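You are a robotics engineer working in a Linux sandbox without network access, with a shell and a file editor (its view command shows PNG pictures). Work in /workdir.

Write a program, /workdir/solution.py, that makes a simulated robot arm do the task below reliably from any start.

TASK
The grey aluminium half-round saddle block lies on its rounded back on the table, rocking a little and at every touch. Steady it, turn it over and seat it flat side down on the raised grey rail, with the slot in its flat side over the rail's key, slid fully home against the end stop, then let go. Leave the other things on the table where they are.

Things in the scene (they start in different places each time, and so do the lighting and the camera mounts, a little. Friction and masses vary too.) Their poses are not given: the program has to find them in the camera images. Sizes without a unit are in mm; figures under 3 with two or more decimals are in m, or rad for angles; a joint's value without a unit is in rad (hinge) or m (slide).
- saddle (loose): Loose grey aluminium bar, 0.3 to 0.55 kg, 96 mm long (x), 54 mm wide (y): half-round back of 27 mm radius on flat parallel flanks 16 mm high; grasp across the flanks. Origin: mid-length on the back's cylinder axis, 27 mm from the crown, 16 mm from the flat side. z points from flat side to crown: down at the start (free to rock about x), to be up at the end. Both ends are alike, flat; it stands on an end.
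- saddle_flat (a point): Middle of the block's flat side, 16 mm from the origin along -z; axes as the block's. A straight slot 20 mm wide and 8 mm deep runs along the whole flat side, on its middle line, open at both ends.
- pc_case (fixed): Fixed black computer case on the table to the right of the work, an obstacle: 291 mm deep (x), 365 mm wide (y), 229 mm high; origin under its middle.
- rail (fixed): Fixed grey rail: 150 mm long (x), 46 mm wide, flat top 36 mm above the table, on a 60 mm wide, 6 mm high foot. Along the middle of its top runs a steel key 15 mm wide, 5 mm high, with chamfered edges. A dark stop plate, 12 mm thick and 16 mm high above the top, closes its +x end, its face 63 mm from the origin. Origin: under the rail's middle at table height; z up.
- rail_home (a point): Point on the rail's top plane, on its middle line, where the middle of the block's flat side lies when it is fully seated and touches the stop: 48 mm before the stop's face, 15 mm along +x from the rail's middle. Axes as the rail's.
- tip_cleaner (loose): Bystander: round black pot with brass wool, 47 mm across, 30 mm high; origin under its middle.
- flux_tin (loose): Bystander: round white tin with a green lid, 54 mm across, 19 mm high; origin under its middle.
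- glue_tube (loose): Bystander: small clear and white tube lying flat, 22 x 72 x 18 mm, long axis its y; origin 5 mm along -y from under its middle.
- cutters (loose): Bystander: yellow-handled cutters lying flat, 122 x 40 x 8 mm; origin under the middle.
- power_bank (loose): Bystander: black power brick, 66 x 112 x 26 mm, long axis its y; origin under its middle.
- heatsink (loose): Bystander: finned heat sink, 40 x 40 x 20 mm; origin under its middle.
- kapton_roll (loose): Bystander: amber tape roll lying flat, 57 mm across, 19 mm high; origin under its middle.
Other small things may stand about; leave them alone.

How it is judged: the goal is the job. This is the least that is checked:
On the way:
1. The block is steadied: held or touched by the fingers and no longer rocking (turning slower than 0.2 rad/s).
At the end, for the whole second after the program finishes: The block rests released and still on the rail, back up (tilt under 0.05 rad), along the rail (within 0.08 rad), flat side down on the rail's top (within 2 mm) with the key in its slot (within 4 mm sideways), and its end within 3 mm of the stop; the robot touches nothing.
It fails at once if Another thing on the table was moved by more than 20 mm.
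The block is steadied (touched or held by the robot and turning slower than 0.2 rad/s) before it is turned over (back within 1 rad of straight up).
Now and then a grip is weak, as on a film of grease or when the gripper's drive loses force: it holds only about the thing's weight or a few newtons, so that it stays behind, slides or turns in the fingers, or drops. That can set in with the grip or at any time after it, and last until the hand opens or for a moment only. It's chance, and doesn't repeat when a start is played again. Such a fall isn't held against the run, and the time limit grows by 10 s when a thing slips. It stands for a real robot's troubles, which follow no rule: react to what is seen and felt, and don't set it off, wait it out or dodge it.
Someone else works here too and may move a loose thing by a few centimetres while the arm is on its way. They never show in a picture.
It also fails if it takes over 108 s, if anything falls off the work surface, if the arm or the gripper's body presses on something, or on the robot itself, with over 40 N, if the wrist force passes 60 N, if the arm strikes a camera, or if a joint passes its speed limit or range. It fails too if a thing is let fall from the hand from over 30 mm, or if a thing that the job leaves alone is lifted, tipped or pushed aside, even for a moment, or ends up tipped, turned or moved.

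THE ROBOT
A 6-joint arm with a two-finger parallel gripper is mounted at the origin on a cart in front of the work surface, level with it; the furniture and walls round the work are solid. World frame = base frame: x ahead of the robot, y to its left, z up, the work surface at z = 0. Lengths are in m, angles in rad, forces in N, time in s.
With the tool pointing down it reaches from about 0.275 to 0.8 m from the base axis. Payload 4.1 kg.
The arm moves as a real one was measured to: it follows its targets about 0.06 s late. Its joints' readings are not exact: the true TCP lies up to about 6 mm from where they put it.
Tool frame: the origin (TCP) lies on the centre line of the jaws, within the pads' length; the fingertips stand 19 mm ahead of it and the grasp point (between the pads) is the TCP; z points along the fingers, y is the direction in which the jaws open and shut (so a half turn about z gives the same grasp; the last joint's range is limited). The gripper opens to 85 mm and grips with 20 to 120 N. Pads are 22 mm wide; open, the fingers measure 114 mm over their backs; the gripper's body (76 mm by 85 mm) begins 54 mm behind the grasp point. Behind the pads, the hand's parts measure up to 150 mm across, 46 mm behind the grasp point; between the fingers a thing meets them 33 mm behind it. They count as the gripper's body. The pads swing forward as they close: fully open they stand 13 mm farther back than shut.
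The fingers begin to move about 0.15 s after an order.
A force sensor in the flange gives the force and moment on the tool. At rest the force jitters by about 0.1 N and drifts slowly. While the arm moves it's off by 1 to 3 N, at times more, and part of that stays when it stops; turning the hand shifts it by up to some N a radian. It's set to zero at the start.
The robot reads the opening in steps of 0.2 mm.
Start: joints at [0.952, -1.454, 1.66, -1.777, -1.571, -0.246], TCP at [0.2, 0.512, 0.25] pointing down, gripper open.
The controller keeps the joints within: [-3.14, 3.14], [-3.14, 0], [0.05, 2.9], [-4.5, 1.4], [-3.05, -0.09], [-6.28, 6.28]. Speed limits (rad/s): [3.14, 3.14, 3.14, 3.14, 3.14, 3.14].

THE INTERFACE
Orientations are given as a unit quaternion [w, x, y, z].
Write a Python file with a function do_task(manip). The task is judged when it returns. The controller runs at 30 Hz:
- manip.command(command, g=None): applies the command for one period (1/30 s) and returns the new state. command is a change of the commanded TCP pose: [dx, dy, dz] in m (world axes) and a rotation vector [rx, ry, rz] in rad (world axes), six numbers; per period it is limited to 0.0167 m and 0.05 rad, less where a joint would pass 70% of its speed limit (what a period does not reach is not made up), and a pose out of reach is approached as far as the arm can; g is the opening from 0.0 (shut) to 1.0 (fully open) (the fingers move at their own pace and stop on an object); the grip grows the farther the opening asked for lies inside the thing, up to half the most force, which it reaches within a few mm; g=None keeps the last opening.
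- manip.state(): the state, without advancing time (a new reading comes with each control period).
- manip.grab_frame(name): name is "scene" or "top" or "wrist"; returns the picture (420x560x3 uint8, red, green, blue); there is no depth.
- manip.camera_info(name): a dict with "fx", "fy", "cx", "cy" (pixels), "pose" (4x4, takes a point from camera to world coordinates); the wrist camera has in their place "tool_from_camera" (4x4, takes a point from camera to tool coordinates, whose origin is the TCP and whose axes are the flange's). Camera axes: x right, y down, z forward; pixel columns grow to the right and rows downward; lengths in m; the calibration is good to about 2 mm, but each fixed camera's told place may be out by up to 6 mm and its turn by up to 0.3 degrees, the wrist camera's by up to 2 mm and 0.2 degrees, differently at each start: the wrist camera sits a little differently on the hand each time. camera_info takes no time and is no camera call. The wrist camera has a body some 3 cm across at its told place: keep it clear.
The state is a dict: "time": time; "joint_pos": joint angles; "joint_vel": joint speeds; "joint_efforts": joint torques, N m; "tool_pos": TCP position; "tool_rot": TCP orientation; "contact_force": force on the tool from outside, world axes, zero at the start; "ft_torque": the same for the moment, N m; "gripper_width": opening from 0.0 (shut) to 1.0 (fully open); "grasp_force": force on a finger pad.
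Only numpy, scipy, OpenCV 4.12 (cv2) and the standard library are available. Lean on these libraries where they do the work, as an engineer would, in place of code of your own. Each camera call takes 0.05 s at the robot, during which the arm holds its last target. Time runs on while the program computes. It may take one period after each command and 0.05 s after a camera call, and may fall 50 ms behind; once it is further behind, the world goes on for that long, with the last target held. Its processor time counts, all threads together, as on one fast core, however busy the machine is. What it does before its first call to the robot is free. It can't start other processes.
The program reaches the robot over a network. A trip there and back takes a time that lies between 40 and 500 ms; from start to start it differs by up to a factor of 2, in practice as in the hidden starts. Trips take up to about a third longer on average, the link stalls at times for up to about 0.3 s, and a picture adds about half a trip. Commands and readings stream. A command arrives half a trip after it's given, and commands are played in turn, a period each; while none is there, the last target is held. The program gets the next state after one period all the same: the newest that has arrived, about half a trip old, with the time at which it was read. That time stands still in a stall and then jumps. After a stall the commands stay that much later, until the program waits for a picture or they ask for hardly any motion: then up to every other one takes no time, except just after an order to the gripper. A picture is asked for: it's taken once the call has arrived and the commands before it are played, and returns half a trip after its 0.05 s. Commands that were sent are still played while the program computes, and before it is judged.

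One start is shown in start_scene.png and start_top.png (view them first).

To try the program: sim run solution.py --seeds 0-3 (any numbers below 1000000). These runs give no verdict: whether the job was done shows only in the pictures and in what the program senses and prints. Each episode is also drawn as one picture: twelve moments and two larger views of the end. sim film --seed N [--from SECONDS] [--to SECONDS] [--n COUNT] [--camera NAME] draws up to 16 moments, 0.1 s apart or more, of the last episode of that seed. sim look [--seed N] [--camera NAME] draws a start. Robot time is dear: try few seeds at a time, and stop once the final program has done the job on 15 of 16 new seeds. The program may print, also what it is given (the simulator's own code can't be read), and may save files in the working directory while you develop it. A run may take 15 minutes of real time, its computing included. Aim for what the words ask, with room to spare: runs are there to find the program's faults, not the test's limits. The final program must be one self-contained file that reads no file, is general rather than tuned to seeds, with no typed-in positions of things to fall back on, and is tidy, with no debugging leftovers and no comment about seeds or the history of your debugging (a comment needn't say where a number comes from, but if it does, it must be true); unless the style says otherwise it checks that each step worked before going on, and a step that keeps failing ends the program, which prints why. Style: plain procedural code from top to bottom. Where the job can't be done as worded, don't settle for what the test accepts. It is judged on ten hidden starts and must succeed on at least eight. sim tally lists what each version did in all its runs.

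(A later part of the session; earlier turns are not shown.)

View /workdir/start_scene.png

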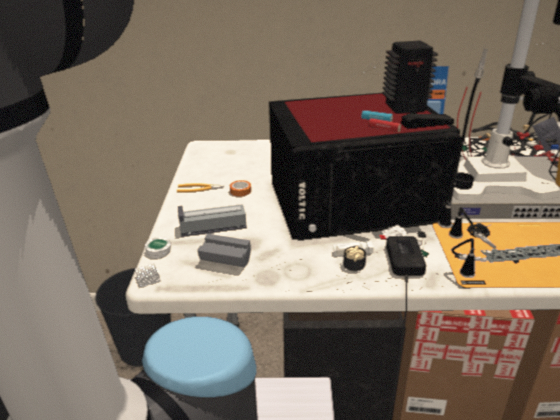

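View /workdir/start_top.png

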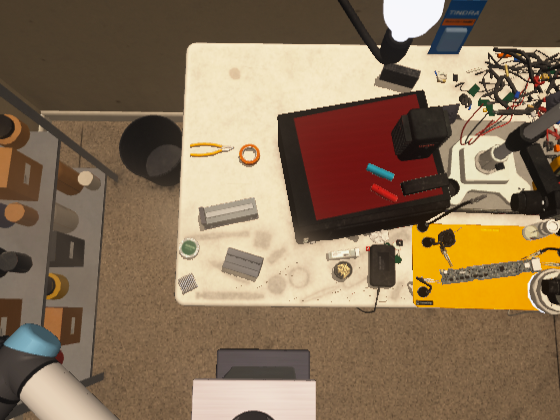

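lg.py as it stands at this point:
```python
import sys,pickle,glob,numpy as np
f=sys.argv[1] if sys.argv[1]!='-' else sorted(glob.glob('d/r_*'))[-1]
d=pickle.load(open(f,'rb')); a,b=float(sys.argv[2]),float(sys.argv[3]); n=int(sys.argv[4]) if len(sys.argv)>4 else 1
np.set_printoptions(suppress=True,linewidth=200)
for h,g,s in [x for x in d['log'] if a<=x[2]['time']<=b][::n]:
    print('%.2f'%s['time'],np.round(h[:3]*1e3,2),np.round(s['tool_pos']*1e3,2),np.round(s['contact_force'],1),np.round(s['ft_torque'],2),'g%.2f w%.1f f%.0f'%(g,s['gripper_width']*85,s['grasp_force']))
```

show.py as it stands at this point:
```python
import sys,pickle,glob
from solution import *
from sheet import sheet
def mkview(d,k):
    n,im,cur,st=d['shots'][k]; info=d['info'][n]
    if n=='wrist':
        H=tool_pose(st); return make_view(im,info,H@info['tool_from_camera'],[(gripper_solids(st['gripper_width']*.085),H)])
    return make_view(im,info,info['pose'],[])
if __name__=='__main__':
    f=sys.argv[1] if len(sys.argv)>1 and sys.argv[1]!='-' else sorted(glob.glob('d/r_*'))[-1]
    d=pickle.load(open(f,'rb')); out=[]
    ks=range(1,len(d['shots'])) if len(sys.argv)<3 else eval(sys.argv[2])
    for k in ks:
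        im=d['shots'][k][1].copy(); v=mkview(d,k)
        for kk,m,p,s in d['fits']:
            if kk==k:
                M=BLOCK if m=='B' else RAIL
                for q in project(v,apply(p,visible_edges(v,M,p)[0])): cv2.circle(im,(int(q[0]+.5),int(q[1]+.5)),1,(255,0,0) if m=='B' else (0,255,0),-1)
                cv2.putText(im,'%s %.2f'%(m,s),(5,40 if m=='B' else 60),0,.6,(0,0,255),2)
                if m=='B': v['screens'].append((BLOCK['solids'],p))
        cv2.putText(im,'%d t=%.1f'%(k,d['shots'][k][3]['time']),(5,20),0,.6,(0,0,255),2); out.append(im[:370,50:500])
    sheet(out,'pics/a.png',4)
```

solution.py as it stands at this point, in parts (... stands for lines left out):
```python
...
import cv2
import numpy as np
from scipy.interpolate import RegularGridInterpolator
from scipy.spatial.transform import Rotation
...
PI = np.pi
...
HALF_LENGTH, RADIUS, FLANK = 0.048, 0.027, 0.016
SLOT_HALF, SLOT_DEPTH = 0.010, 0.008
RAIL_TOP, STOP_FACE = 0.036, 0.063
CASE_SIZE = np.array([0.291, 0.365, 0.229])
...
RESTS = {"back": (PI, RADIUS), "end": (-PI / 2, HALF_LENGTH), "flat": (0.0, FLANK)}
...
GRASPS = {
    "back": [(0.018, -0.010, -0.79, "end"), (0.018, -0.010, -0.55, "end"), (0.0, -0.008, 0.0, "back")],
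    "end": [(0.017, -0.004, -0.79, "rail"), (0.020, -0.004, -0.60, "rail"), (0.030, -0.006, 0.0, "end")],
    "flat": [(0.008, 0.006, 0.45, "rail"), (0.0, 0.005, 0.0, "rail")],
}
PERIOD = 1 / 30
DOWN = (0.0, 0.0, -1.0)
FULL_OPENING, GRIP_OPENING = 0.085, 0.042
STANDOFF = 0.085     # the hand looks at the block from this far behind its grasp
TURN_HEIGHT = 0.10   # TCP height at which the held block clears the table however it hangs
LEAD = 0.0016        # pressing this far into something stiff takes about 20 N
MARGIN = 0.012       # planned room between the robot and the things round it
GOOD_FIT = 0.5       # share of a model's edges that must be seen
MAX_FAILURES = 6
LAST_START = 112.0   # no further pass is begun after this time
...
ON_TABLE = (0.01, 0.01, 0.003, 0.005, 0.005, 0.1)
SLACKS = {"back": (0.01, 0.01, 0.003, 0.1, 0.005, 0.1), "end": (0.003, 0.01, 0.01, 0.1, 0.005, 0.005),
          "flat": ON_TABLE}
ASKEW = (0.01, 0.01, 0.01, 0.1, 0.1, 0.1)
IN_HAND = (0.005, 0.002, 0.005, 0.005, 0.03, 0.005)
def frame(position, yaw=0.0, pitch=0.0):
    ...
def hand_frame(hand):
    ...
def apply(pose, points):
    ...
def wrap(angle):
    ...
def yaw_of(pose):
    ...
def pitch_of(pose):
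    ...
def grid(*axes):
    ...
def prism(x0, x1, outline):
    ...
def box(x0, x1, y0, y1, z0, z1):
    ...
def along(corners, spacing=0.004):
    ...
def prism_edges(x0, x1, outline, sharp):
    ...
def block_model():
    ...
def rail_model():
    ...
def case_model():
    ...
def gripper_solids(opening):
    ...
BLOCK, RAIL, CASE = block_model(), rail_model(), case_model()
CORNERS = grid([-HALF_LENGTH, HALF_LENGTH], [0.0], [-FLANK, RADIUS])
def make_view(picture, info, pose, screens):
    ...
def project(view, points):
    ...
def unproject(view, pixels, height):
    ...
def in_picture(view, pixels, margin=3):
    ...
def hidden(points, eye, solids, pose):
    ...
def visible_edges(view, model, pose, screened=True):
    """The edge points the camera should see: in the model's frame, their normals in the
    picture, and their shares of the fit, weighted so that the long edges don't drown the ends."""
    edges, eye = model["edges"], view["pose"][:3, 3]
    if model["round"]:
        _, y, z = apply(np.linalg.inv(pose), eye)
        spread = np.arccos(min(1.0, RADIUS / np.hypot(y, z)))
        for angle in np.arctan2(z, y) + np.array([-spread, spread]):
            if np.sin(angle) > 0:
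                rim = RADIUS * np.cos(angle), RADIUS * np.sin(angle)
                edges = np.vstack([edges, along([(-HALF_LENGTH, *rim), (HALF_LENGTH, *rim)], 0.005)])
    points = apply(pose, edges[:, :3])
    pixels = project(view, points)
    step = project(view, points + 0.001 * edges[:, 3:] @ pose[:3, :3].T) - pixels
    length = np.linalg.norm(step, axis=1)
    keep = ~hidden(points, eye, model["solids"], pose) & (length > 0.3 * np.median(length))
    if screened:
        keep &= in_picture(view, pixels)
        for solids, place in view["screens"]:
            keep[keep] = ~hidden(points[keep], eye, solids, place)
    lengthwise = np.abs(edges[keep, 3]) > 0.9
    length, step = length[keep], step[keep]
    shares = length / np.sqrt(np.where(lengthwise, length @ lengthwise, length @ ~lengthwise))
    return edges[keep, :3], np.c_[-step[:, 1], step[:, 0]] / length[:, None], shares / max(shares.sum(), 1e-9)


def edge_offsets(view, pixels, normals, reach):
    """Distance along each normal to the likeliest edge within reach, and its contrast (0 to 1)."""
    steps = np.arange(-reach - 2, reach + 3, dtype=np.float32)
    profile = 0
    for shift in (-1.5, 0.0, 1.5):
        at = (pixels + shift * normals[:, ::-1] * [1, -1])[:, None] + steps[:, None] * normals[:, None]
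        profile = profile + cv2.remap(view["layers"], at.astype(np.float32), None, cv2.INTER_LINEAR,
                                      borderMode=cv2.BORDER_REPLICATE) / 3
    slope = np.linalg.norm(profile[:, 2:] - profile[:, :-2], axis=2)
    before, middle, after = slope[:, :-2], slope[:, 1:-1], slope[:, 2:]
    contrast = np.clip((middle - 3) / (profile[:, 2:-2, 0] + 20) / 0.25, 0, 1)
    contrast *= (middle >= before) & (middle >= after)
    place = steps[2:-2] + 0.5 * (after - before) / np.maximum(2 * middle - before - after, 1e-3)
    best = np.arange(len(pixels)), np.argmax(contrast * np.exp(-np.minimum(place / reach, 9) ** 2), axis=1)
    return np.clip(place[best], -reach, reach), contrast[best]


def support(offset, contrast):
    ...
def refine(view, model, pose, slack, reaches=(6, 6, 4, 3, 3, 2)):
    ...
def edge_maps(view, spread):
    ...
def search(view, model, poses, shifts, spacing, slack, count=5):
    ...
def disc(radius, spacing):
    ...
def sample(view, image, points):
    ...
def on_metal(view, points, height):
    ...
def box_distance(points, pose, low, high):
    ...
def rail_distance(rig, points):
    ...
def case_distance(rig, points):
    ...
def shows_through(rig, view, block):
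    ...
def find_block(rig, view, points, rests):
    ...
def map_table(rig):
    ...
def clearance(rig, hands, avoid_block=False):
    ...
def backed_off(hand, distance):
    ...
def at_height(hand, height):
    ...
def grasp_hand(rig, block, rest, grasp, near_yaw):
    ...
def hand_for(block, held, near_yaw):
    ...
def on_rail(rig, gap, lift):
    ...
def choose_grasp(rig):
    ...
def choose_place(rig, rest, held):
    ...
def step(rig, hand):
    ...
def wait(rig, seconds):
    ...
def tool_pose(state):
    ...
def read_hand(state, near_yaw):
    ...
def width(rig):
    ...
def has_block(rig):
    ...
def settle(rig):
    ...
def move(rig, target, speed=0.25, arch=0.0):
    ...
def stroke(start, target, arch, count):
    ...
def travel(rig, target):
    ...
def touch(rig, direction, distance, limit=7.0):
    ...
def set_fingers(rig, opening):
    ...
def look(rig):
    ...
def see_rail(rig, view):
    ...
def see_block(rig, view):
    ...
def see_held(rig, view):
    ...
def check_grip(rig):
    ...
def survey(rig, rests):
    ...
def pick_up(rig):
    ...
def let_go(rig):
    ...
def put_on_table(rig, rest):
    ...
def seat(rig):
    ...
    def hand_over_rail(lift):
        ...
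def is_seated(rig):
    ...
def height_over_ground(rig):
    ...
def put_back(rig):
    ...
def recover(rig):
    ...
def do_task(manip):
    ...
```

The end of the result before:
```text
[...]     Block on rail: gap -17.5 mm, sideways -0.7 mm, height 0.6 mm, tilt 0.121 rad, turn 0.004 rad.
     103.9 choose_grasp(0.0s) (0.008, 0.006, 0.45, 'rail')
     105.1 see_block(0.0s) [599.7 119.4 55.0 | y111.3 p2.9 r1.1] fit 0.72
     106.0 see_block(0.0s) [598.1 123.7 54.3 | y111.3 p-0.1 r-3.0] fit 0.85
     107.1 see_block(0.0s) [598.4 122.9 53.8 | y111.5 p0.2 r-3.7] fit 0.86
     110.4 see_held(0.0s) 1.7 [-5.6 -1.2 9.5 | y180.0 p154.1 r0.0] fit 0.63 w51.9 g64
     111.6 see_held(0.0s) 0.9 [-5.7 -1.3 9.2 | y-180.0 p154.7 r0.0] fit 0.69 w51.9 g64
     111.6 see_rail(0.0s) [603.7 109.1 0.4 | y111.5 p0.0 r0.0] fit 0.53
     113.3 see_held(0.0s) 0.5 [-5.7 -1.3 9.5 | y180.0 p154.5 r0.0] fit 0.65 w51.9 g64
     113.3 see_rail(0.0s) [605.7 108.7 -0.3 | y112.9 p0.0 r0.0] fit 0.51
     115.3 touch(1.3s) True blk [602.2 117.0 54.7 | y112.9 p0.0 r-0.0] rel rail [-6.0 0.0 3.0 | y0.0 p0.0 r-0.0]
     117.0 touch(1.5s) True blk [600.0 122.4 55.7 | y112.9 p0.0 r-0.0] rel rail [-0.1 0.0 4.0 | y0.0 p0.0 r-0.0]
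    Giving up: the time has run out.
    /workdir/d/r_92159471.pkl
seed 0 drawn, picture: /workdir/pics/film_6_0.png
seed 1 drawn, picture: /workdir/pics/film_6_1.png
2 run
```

```bash
cd /workdir; python3 lg.py - 52.7 56.0 2; echo;  python3 lg.py - 18.7 20.0 2; echo; python3 lg.py - 68.5 69.6 2; sim film --seed 0 --from 50 --to 57 --n 8 --camera wrist
```

```bash
cd /workdir; sim film --seed 1 --from 52 --to 56.5 --n 8 --camera wrist; ls -t pics | head -3
```

```text
52.72 [596.37 132.33  55.02] [596.14 132.35  54.87] [ 0.7  5.8 -1.9] [1.74 0.62 0.01] g0.49 w52.7 f63
52.77 [596.37 132.33  54.35] [596.13 132.36  54.89] [ 0.9  5.6 -2.2] [1.74 0.62 0.01] g0.49 w52.7 f63
52.84 [596.37 132.33  53.69] [596.15 132.39  54.93] [ 0.6  5.7 -2.2] [1.74 0.63 0.  ] g0.49 w52.7 f63
52.91 [596.37 132.33  53.65] [596.2  132.38  54.66] [ 0.7  5.8 -2. ] [ 1.7   0.59 -0.01] g0.49 w52.7 f63
52.98 [596.37 132.33  53.38] [596.17 132.38  53.98] [ 0.7  5.7 -1.8] [1.75 0.62 0.01] g0.49 w52.7 f63
53.04 [596.37 132.33  52.73] [596.15 132.36  53.37] [ 0.6  5.7 -2.4] [1.78 0.62 0.  ] g0.49 w52.7 f63
53.12 [596.37 132.33  52.09] [596.15 132.35  53.2 ] [ 0.6  5.6 -2.1] [ 1.75  0.62 -0.02] g0.49 w52.7 f63
53.17 [596.37 132.33  51.92] [596.18 132.39  52.95] [ 0.8  5.7 -1.9] [1.74 0.63 0.01] g0.49 w52.7 f63
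53.24 [596.37 132.33  51.68] [596.17 132.37  52.35] [ 0.7  5.7 -2.2] [1.74 0.61 0.  ] g0.49 w52.7 f63
53.31 [596.37 132.33  51.07] [596.16 132.35  51.74] [ 0.8  5.8 -2. ] [1.76 0.62 0.  ] g0.49 w52.7 f63
53.38 [596.37 132.33  50.46] [596.15 132.35  51.5 ] [ 0.4  5.5 -1.8] [ 1.73  0.63 -0.  ] g0.49 w52.7 f63
53.44 [596.37 132.33  50.22] [596.17 132.36  51.26] [ 0.4  5.7 -1.9] [1.72 0.62 0.  ] g0.49 w52.7 f63
53.52 [596.37 132.33  49.98] [596.2  132.37  50.66] [-0.2  6.1  0.4] [ 1.23  0.48 -0.06] g0.49 w52.7 f63
53.58 [596.37 132.33  49.4 ] [596.35 132.31  50.53] [-0.7  6.1  4.7] [ 0.51  0.47 -0.2 ] g0.49 w52.7 f64
53.64 [596.37 132.33  50.85] [596.45 132.27  50.5 ] [-1.1  5.8  5.4] [ 0.36  0.52 -0.26] g0.49 w52.7 f64
53.71 [596.37 132.33  51.35] [596.54 132.26  50.45] [-1.7  6.4  8.9] [-0.14  0.5  -0.36] g0.49 w52.7 f64
53.77 [596.37 132.33  51.85] [596.72 132.25  50.41] [-2.3  6.4 12.9] [-0.75  0.45 -0.49] g0.49 w52.7 f65
53.84 [596.13 132.95  51.85] [596.43 132.34  50.8 ] [ 0.5  5.3 -1.4] [1.57 0.58 0.02] g0.49 w52.7 f63
53.91 [595.88 133.57  51.85] [596.2  132.38  51.12] [ 0.4  5.3 -2.1] [ 1.75  0.64 -0.01] g0.49 w52.7 f63
53.98 [595.69 134.06  51.85] [596.17 132.46  51.52] [ 0.8  5.4 -2.1] [1.68 0.59 0.01] g0.49 w52.7 f63
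54.04 [595.66 134.14  51.85] [595.92 132.97  51.52] [ 0.5  5.5 -2.2] [1.74 0.61 0.  ] g0.49 w52.7 f63
54.11 [595.45 134.66  51.85] [595.66 133.6   51.47] [ 0.6  5.1 -2.3] [ 1.73  0.63 -0.  ] g0.49 w52.7 f63
54.17 [595.21 135.28  51.85] [595.51 134.09  51.48] [ 0.5  5.6 -2.4] [1.76 0.62 0.02] g0.49 w52.7 f63
54.24 [595.02 135.78  51.85] [595.41 134.27  51.45] [ 0.4  5.5 -2.4] [ 1.71  0.62 -0.  ] g0.49 w52.7 f63
54.31 [594.94 135.97  51.85] [595.22 134.72  51.46] [ 0.6  5.3 -2.3] [1.74 0.62 0.  ] g0.49 w52.7 f63
54.38 [594.76 136.42  51.85] [595.02 135.34  51.49] [ 0.7  5.5 -2.5] [1.75 0.61 0.03] g0.49 w52.7 f63
54.44 [594.53 137.02  51.85] [594.84 135.79  51.47] [ 0.5  5.5 -2.4] [1.75 0.61 0.01] g0.49 w52.7 f63
54.51 [594.35 137.48  51.85] [594.72 136.03  51.46] [ 0.6  5.4 -2.2] [1.74 0.61 0.01] g0.49 w52.7 f63
54.58 [594.25 137.72  51.85] [594.56 136.47  51.47] [ 0.6  5.  -2.7] [1.75 0.61 0.01] g0.49 w52.7 f63
54.64 [594.08 138.16  51.85] [594.33 137.06  51.47] [ 0.9  5.2 -2.5] [1.74 0.61 0.01] g0.49 w52.7 f63
54.71 [593.85 138.75  51.85] [594.15 137.49  51.46] [ 0.9  5.3 -2.6] [ 1.74  0.61 -0.  ] g0.49 w52.7 f63
54.77 [593.68 139.19  51.85] [594.04 137.8   51.46] [ 1.1  5.4 -2.6] [1.73 0.61 0.01] g0.49 w52.7 f63
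54.84 [593.56 139.49  51.85] [593.83 138.22  51.44] [ 1.   5.4 -2.7] [1.72 0.6  0.01] g0.49 w52.7 f63
54.91 [593.39 139.93  51.85] [593.65 138.8   51.47] [ 1.   5.4 -2.4] [ 1.75  0.62 -0.  ] g0.49 w52.7 f63
54.98 [593.17 140.49  51.85] [593.54 138.99  51.57] [ 3.2  0.8 -3.5] [ 0.96  0.27 -0.04] g0.49 w52.6 f64
55.04 [593.67 139.2   51.85] [593.45 139.1   51.6 ] [ 4.9 -2.4 -4. ] [ 0.41 -0.04 -0.08] g0.49 w52.6 f64
55.11 [593.71 139.11  51.5 ] [593.37 139.17  51.69] [ 6.7 -6.4 -4.7] [-0.25 -0.35 -0.1 ] g0.49 w52.6 f65
55.18 [593.75 139.01  51.15] [593.34 139.17  51.81] [ 7.7 -9.3 -5. ] [-0.79 -0.55 -0.18] g0.49 w52.6 f66
55.25 [593.75 139.01  51.15] [593.56 138.81  51.51] [ 1.1  4.3 -2.4] [ 1.43  0.49 -0.05] g0.49 w52.6 f67
55.31 [593.75 139.01  51.15] [593.6  138.86  51.16] [ 1.4  4.4 -2.2] [ 1.43  0.51 -0.03] g1.00 w52.6 f67
55.38 [593.75 139.01  51.15] [593.6  138.83  50.88] [ 1.4  4.2 -2.1] [ 1.38  0.47 -0.05] g1.00 w52.6 f67
55.44 [593.75 139.01  51.15] [593.6  138.84  50.85] [ 1.1  3.6 -1.9] [ 1.28  0.49 -0.08] g1.00 w52.6 f67
55.51 [593.75 139.01  51.15] [593.58 138.86  50.83] [ 1.4  3.5 -2.4] [ 1.3   0.5  -0.06] g1.00 w52.6 f67
55.58 [593.75 139.01  51.15] [593.59 138.84  50.87] [ 1.5  3.6 -2.3] [ 1.31  0.48 -0.08] g1.00 w52.6 f67
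55.64 [593.75 139.01  51.15] [593.66 138.73  50.92] [0.2 6.3 0.6] [ 1.24  0.45 -0.02] g1.00 w56.1 f0
55.71 [593.75 139.01  51.15] [593.73 138.93  51.08] [1.  5.7 0.9] [1.16 0.4  0.02] g1.00 w65.5 f0
55.77 [593.75 139.01  51.15] [593.75 138.98  51.17] [1.  5.9 1. ] [ 1.17  0.4  -0.  ] g1.00 w74.6 f0
55.84 [593.75 139.01  51.15] [593.75 138.98  51.19] [0.8 5.8 0.9] [ 1.16  0.4  -0.01] g1.00 w83.4 f0
55.91 [593.67 139.2   51.36] [593.73 139.    51.15] [0.8 5.6 0.8] [1.17 0.4  0.01] g1.00 w85.0 f0
55.98 [593.09 140.69  52.98] [593.73 138.99  51.17] [1.  5.7 0.9] [1.15 0.4  0.  ] g1.00 w85.0 f0

18.72 [459.92  31.    70.46] [459.72  31.03  71.31] [-5.5  5.7 -2.4] [-1.14  1.35 -0.05] g0.49 w52.7 f71
18.78 [459.92  31.    69.96] [459.74  31.03  71.12] [-5.8  5.8 -2.3] [-1.13  1.34 -0.06] g0.49 w52.7 f71
18.86 [459.92  31.    69.76] [459.75  31.02  70.76] [-5.6  5.6 -2. ] [-1.12  1.31 -0.07] g0.49 w52.7 f71
18.92 [459.92  31.    69.4 ] [459.76  31.    70.25] [-5.6  5.4 -2.2] [-1.13  1.34 -0.07] g0.49 w52.7 f71
18.98 [459.92  31.    68.89] [459.73  31.02  69.74] [-5.6  5.6 -2.4] [-1.16  1.35 -0.07] g0.49 w52.7 f71
19.06 [459.92  31.    68.38] [459.73  31.02  69.47] [-5.6  5.5 -2.3] [-1.13  1.33 -0.08] g0.49 w52.7 f71
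19.12 [459.92  31.    68.11] [459.76  31.02  69.18] [-5.8  5.5 -2.5] [-1.15  1.34 -0.06] g0.49 w52.7 f71
19.18 [459.92  31.    67.82] [459.74  31.02  68.65] [-6.4  5.4 -1. ] [-0.98  1.22 -0.02] g0.49 w52.7 f71
19.25 [459.92  31.    67.29] [459.96  31.02  68.47] [-6.9  5.7  5.9] [-0.24  0.66  0.15] g0.49 w52.7 f72
19.32 [459.92  31.    68.72] [460.12  31.    68.4 ] [-7.3  6.   8.3] [0.12 0.4  0.2 ] g1.00 w52.7 f72
19.38 [459.92  31.    68.72] [460.27  30.99  68.31] [-7.8  6.1 12.2] [ 0.56 -0.07  0.27] g1.00 w52.7 f72
19.45 [459.92  31.    68.72] [460.51  30.99  68.21] [-8.6  5.8 17.7] [ 1.22 -0.55  0.38] g1.00 w52.7 f73
19.52 [459.92  31.    68.72] [460.03  30.93  68.64] [-5.7  5.3 -1.7] [-1.04  1.22 -0.07] g1.00 w52.7 f71
19.58 [459.92  31.    68.72] [459.85  31.    68.65] [-5.4  5.6 -1.6] [-1.07  1.18 -0.08] g1.00 w52.7 f71
19.65 [459.92  31.    68.72] [459.86  31.    68.65] [-5.7  5.6  1.2] [-0.7   0.86 -0.06] g1.00 w56.1 f0
19.72 [459.92  31.    68.72] [459.91  31.01  68.73] [-5.9  5.8  0.8] [-0.71  0.88 -0.07] g1.00 w65.5 f0
19.78 [459.92  31.    68.72] [459.92  30.99  68.73] [-5.9  5.6  0.8] [-0.72  0.9  -0.06] g1.00 w74.8 f0
19.85 [459.92  31.    68.72] [459.93  31.01  68.75] [-5.8  5.7  0.8] [-0.7   0.9  -0.07] g1.00 w83.4 f0
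19.92 [459.78  30.86  68.92] [459.92  31.01  68.74] [-5.8  5.7  0.8] [-0.71  0.89 -0.06] g1.00 w85.0 f0
19.98 [458.66  29.75  70.56] [459.92  30.99  68.73] [-5.8  5.8  0.8] [-0.72  0.9  -0.07] g1.00 w85.0 f0

68.53 [599.   125.74  62.91] [598.78 125.79  64.22] [ 1.2  4.6 -2.1] [ 1.07  0.39 -0.02] g0.49 w51.9 f64
68.59 [599.   125.74  62.91] [598.8  125.78  63.91] [ 1.1  4.3 -1.7] [ 1.04  0.38 -0.03] g0.49 w51.9 f64
68.66 [599.   125.74  62.61] [598.77 125.77  63.2 ] [ 1.   4.6 -1.7] [ 1.06  0.39 -0.01] g0.49 w51.9 f64
68.73 [599.   125.74  61.94] [598.73 125.76  62.56] [ 0.7  4.2 -2.7] [ 1.08  0.4  -0.03] g0.49 w51.9 f64
68.79 [599.   125.74  61.27] [598.76 125.79  62.52] [ 0.9  4.2 -2.3] [ 1.06  0.41 -0.01] g0.49 w51.9 f64
68.87 [599.   125.74  61.22] [598.81 125.78  62.18] [ 0.7  4.3 -2. ] [ 1.04  0.37 -0.01] g0.49 w51.9 f64
68.93 [599.   125.74  60.88] [598.77 125.78  61.51] [ 1.1  4.3 -2.1] [ 1.07  0.38 -0.02] g0.49 w51.9 f64
68.99 [599.   125.74  60.3 ] [598.79 125.76  61.04] [ 0.6  4.7 -0.4] [ 0.85  0.39 -0.04] g0.49 w51.9 f64
69.06 [599.   125.74  59.74] [598.85 125.72  60.97] [0.7 4.2 0.1] [ 0.73  0.4  -0.07] g0.49 w51.9 f64
69.13 [599.   125.74  59.67] [598.96 125.74  60.8 ] [-0.2  4.5  4.6] [ 0.26  0.49 -0.15] g0.49 w51.9 f64
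69.19 [599.   125.74  61.09] [599.16 125.65  60.67] [-1.6  5.  10.8] [-0.31  0.67 -0.28] g0.49 w51.9 f65
69.26 [599.   125.74  61.59] [599.4  125.62  60.67] [-2.   4.8 13. ] [-0.58  0.75 -0.34] g0.49 w51.9 f65
69.33 [599.   125.74  62.09] [599.43 125.63  60.67] [-1.8  4.8 13.5] [-0.63  0.75 -0.34] g0.49 w51.9 f65
69.39 [598.75 126.36  62.09] [599.08 125.73  61.11] [ 0.8  3.7 -0.8] [ 0.88  0.32 -0.01] g0.49 w51.9 f64
69.46 [598.51 126.98  62.09] [598.84 125.79  61.45] [ 0.8  4.2 -2.2] [ 1.06  0.41 -0.03] g0.49 w51.9 f64
69.53 [598.27 127.56  62.09] [598.74 125.94  61.77] [ 1.   4.2 -2. ] [ 1.    0.38 -0.  ] g0.49 w51.9 f64
69.59 [598.21 127.72  62.09] [598.52 126.4   61.77] [ 0.8  4.  -2.3] [ 1.05  0.38 -0.01] g0.49 w51.9 f64
picture: /workdir/pics/part_1_0.png
```

```text
picture: /workdir/pics/part_2_1.png
part_2_1.png
part_1_0.png
a.png
```

View /workdir/pics/part_1_0.png

View /workdir/pics/part_2_1.png

View /workdir/pics/film_6_1.png

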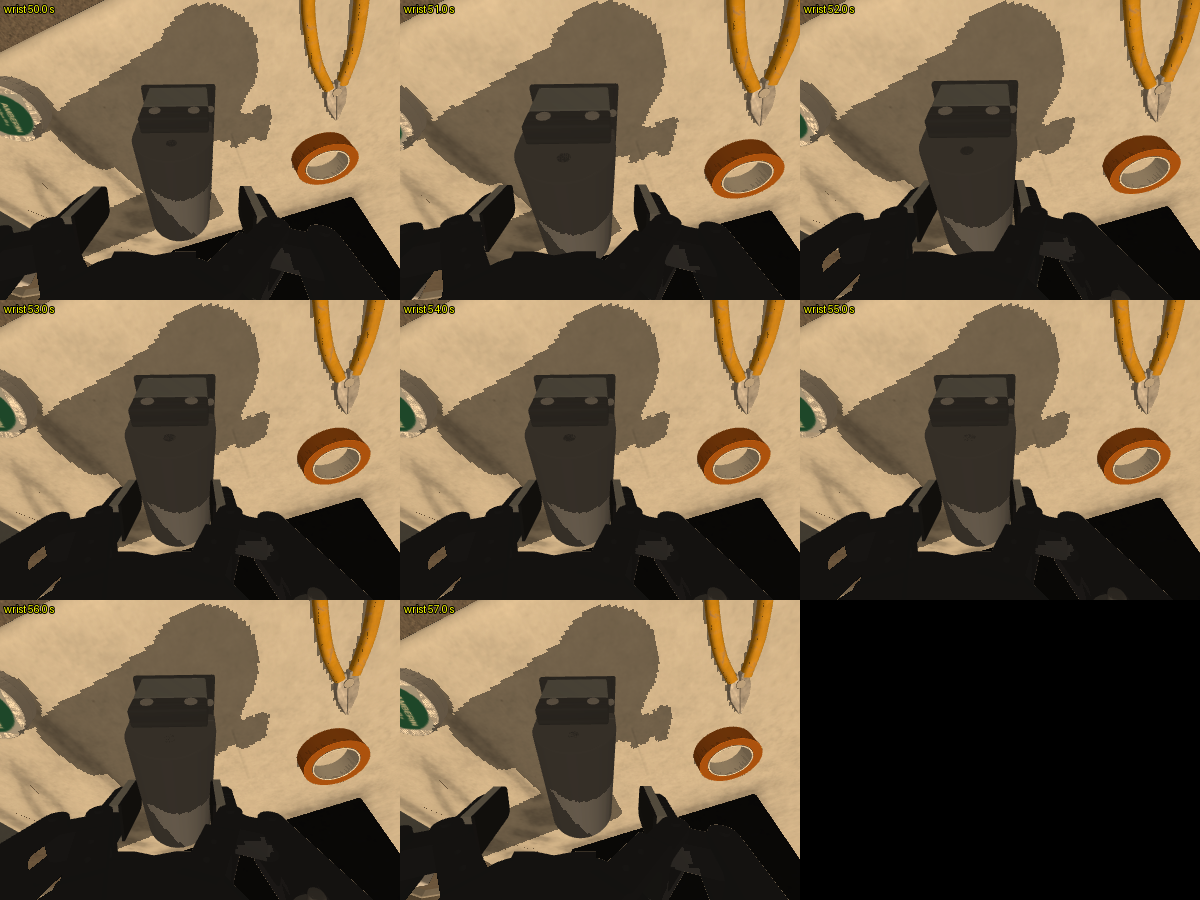

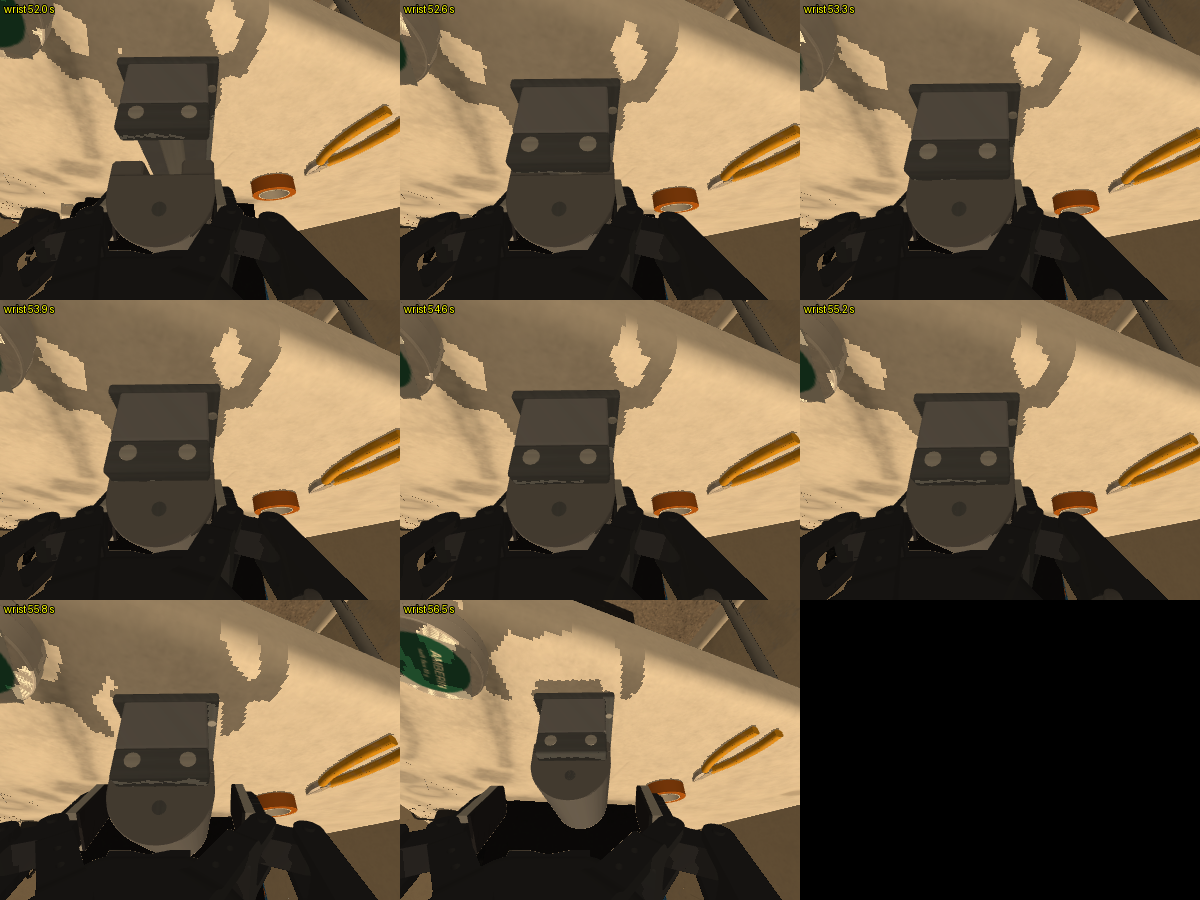

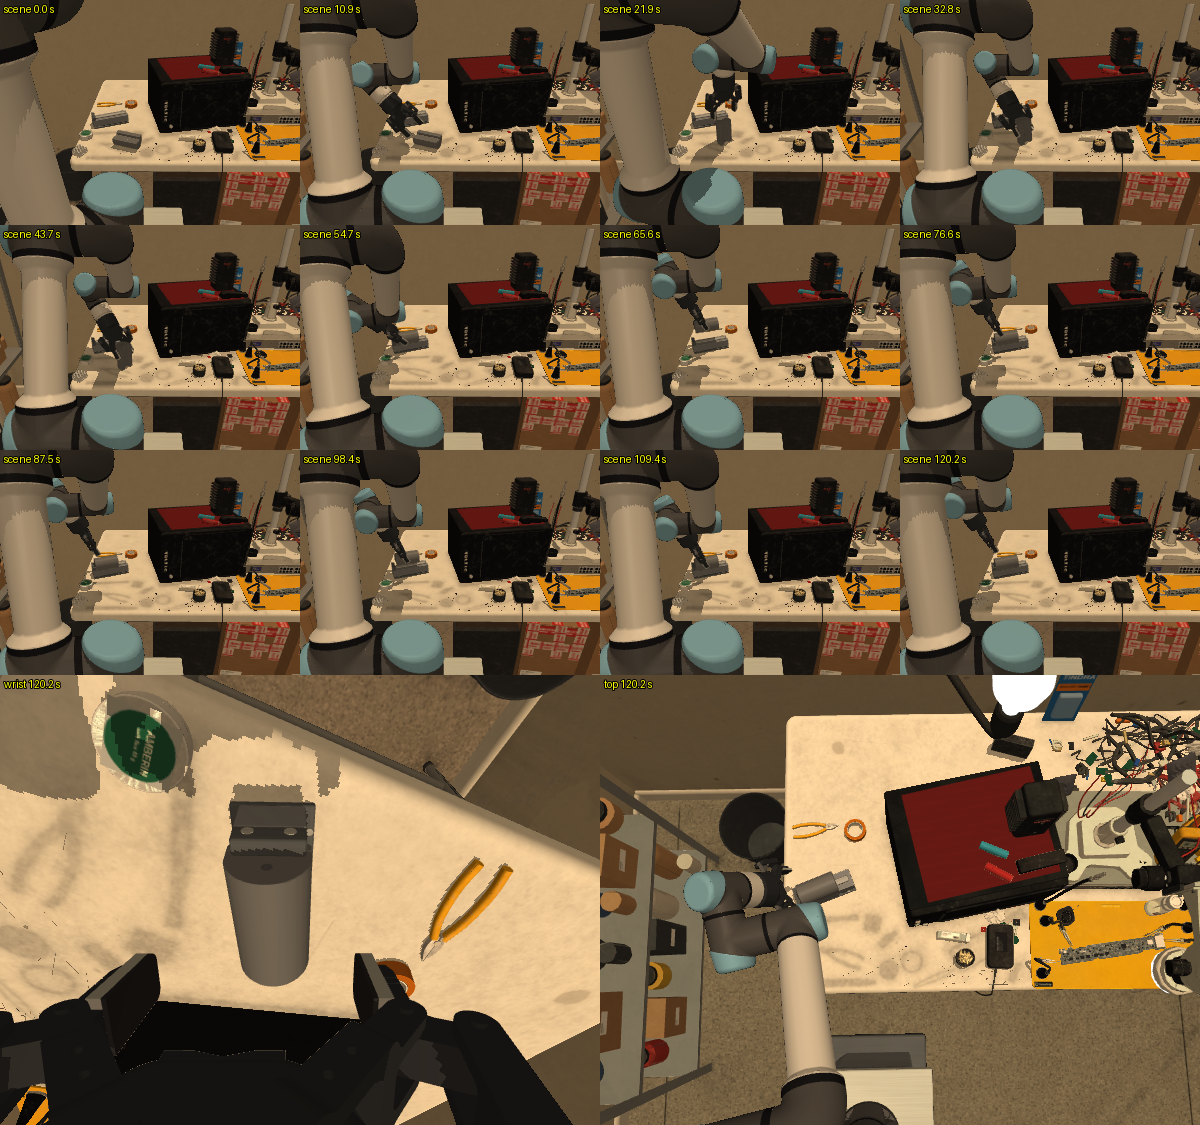

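```bash
cd /workdir; python3 - <<'E'
s=open('solution.py').read()
def rep(a,b,new):
    global s
    i=s.index(a); j=s.index(b,i) if b else len(s)
    s=s[:i]+new+s[j:]
def sub(a,b):
    global s
    assert s.count(a)==1,(a,s.count(a)); s=s.replace(a,b)
rep("    lengthwise = np.abs(edges","\n\ndef edge_offsets",'''    edges, points, length = edges[keep], points[keep], length[keep]
    normals = np.c_[-step[keep, 1], step[keep, 0]] / length[:, None]

    # An edge with the model on both its sides often has no contrast, and counts for less.
    across = np.cross(points - eye, edges[:, 3:] @ pose[:3, :3].T)
    across *= 0.001 / np.linalg.norm(across, axis=1)[:, None]
    beyond = eye + 4 * (np.vstack([points + across, points - across]) - eye)
    inner = hidden(beyond, eye, model["solids"], pose).reshape(2, -1).all(0)
    shares = length * np.where(inner, 0.25, 1)
    # The long edges must not drown the ends, which alone fix the position along the part.
    lengthwise = np.abs(edges[:, 3]) > 0.9
    shares /= np.sqrt(np.where(lengthwise, shares @ lengthwise, shares @ ~lengthwise))
    return edges[:, :3], normals, shares / max(shares.sum(), 1e-9)
''')
sub("picture, and their shares of the fit, weighted so that the long edges don't drown the ends.","picture, and their shares of the fit.")
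sub("(middle - 3) / (profile[:, 2:-2, 0] + 20) / 0.25","(middle - 3.5) / (profile[:, 2:-2, 0] + 20) / 0.18")
open('solution.py','w').write(s)
E
cat > t5.py <<'E'
from show import *
import solution as S, copy, time
def inset(M,e,kind):
    M=dict(M); E=M['edges'].copy()
    if kind=='B':
        E[:,0]*=1-e/.048; E[:,1]=np.where(np.abs(E[:,1])>.0105,E[:,1]*(1-e/.027),E[:,1]); E[:,2]=np.where(E[:,2]<-.0159,E[:,2]+e,np.where(E[:,2]>0,E[:,2]*(1-e/.027),E[:,2]))
    else:
        E[:,0]=np.clip(E[:,0],-.075+e,.075-e); a=np.abs(E[:,1]); E[:,1]-=np.sign(E[:,1])*e*(a>.0229); E[:,2]=np.minimum(E[:,2],.052-e)
    M['edges']=E; return M
for f in sorted(glob.glob('d/r_*')):
    d=pickle.load(open(f,'rb'))
    for k,m,p,s in d['fits']:
        if k>21: break
        v=mkview(d,k); held=d['shots'][k][3]['gripper_width']<.8
        if m=='R' and held: v['screens'].append((BLOCK['solids'],[f[2] for f in d['fits'] if f[0]==k and f[1]=='B'][0]))
        M=BLOCK if m=='B' else RAIL; sl=IN_HAND if held and m=='B' else (.01,.01,.01,.05 if m=='B' else .005,.005,.05)
        o=''
        for e in (0,.0003,.0006):
            q,s2=refine(v,inset(M,e,m),p,sl); dd=(q[:3,3]-p[:3,3])*1e3
            o+=' | %.2f z%.1f d%.1f'%(s2,q[2,3]*1e3,dd@v['pose'][:3,2])
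        print(k,m,'held' if held else '    ','%.2f'%s,o)
E
python3 t5.py
```

```text
1 B      0.72  | 0.81 z29.4 d-2.6 | 0.81 z28.3 d-1.4 | 0.81 z29.2 d-2.4
2 B      0.72  | 0.87 z24.4 d0.6 | 0.69 z23.8 d1.3 | 0.65 z21.8 d4.1
3 B      0.71  | 0.87 z24.6 d0.2 | 0.74 z26.1 d-1.7 | 0.74 z27.1 d-2.7
4 B held 0.78  | 0.83 z40.1 d-0.1 | 0.82 z42.0 d-2.2 | 0.82 z42.1 d-2.2
5 B held 0.71  | 0.77 z81.8 d-0.0 | 0.72 z82.8 d-1.9 | 0.71 z82.4 d-1.6
6 B      0.92  | 0.96 z46.3 d0.8 | 0.94 z47.2 d-0.2 | 0.98 z43.9 d2.8
7 B      0.91  | 0.95 z46.5 d0.1 | 0.92 z47.0 d-0.4 | 0.97 z44.9 d1.5
8 B held 0.75  | 0.80 z61.2 d-0.1 | 0.72 z62.2 d-1.1 | 0.00 z61.1 d0.0
9 B held 0.80  | 0.83 z104.0 d0.0 | 0.75 z104.7 d-1.4 | 0.00 z104.2 d0.0
10 B held 0.70  | 0.81 z112.2 d-0.2 | 0.75 z112.5 d-1.1 | 0.00 z112.2 d0.0
10 R held 0.70  | 0.83 z1.6 d-0.3 | 0.87 z2.4 d-1.3 | 0.83 z3.8 d-2.8
11 B held 0.70  | 0.81 z77.8 d-0.1 | 0.75 z78.3 d-1.2 | 0.00 z77.8 d0.0
11 R held 0.71  | 0.84 z1.3 d-0.0 | 0.91 z1.8 d-0.8 | 0.82 z3.2 d-2.7
12 B held 0.67  | 0.62 z70.6 d-0.0 | 0.65 z70.3 d0.2 | 0.00 z70.7 d0.0
1 R      0.72  | 0.88 z-4.0 d1.3 | 0.80 z-2.2 d-0.3 | 0.83 z0.6 d-2.9
1 B      0.74  | 0.88 z26.9 d0.5 | 0.78 z27.9 d-0.5 | 0.78 z29.2 d-1.9
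2 B      0.74  | 0.88 z25.2 d0.3 | 0.81 z27.2 d-1.9 | 0.82 z28.0 d-2.9
3 B      0.75  | 0.87 z25.5 d0.0 | 0.71 z26.3 d-0.8 | 0.73 z27.6 d-2.3
4 B held 0.65  | 0.84 z37.8 d0.2 | 0.70 z36.9 d1.2 | 0.72 z35.8 d2.9
5 B held 0.56  | 0.76 z81.2 d-0.4 | 0.61 z81.8 d-1.0 | 0.61 z81.5 d-1.0
6 B      0.94  | 0.97 z46.8 d0.7 | 0.96 z47.3 d0.1 | 0.98 z44.2 d2.8
7 B      0.85  | 0.93 z47.3 d0.0 | 0.88 z47.5 d-0.2 | 0.95 z44.5 d2.5
8 B held 0.83  | 0.88 z47.9 d0.2 | 0.84 z48.8 d-0.8 | 0.00 z48.1 d0.0
9 B held 0.82  | 0.88 z47.9 d0.0 | 0.83 z49.1 d-1.2 | 0.00 z47.9 d0.0
10 R      0.92  | 0.96 z-1.2 d-3.7 | 0.95 z-2.0 d-2.9 | 0.75 z0.8 d-6.2
10 B      0.70  | 0.87 z45.8 d0.5 | 0.76 z48.6 d-2.5 | 0.61 z48.6 d-2.5
11 B      0.95  | 0.97 z47.0 d-0.1 | 0.96 z47.5 d-0.8 | 0.98 z43.9 d2.4
12 B      0.85  | 0.93 z47.3 d-0.0 | 0.90 z47.6 d-0.3 | 0.93 z43.3 d3.6
13 B held 0.74  | 0.79 z62.2 d0.0 | 0.74 z63.3 d-1.1 | 0.88 z62.7 d-0.3
14 B held 0.72  | 0.80 z104.1 d-0.1 | 0.72 z104.3 d-1.0 | 0.85 z104.0 d-0.5
15 B held 0.74  | 0.81 z107.5 d-0.0 | 0.73 z107.6 d-0.6 | 0.90 z107.5 d-0.7
15 R held 0.62  | 0.79 z0.7 d-0.2 | 0.81 z1.6 d-1.3 | 0.80 z2.7 d-3.2
16 B held 0.68  | 0.74 z78.2 d-0.0 | 0.66 z78.3 d-1.2 | 0.77 z78.2 d-0.8
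16 R held 0.62  | 0.79 z0.9 d-0.1 | 0.83 z1.5 d-1.0 | 0.76 z2.5 d-1.6
17 B      0.73  | 0.73 z55.6 d-0.1 | 0.68 z56.7 d-1.3 | 0.80 z56.2 d-0.7
17 R      0.80  | 0.52 z1.5 d0.0 | 0.49 z2.2 d-0.7 | 0.52 z3.1 d-1.7
18 B      0.70  | 0.71 z56.1 d0.0 | 0.70 z56.0 d0.2 | 0.66 z55.5 d0.4
19 B      0.84  | 0.86 z54.3 d0.3 | 0.89 z55.0 d-0.7 | 0.69 z54.4 d0.0
20 B      0.86  | 0.88 z54.1 d0.1 | 0.90 z54.7 d-0.6 | 0.69 z54.1 d0.1
21 B held 0.62  | 0.74 z68.2 d0.1 | 0.74 z68.2 d-0.3 | 0.87 z68.2 d0.1
```

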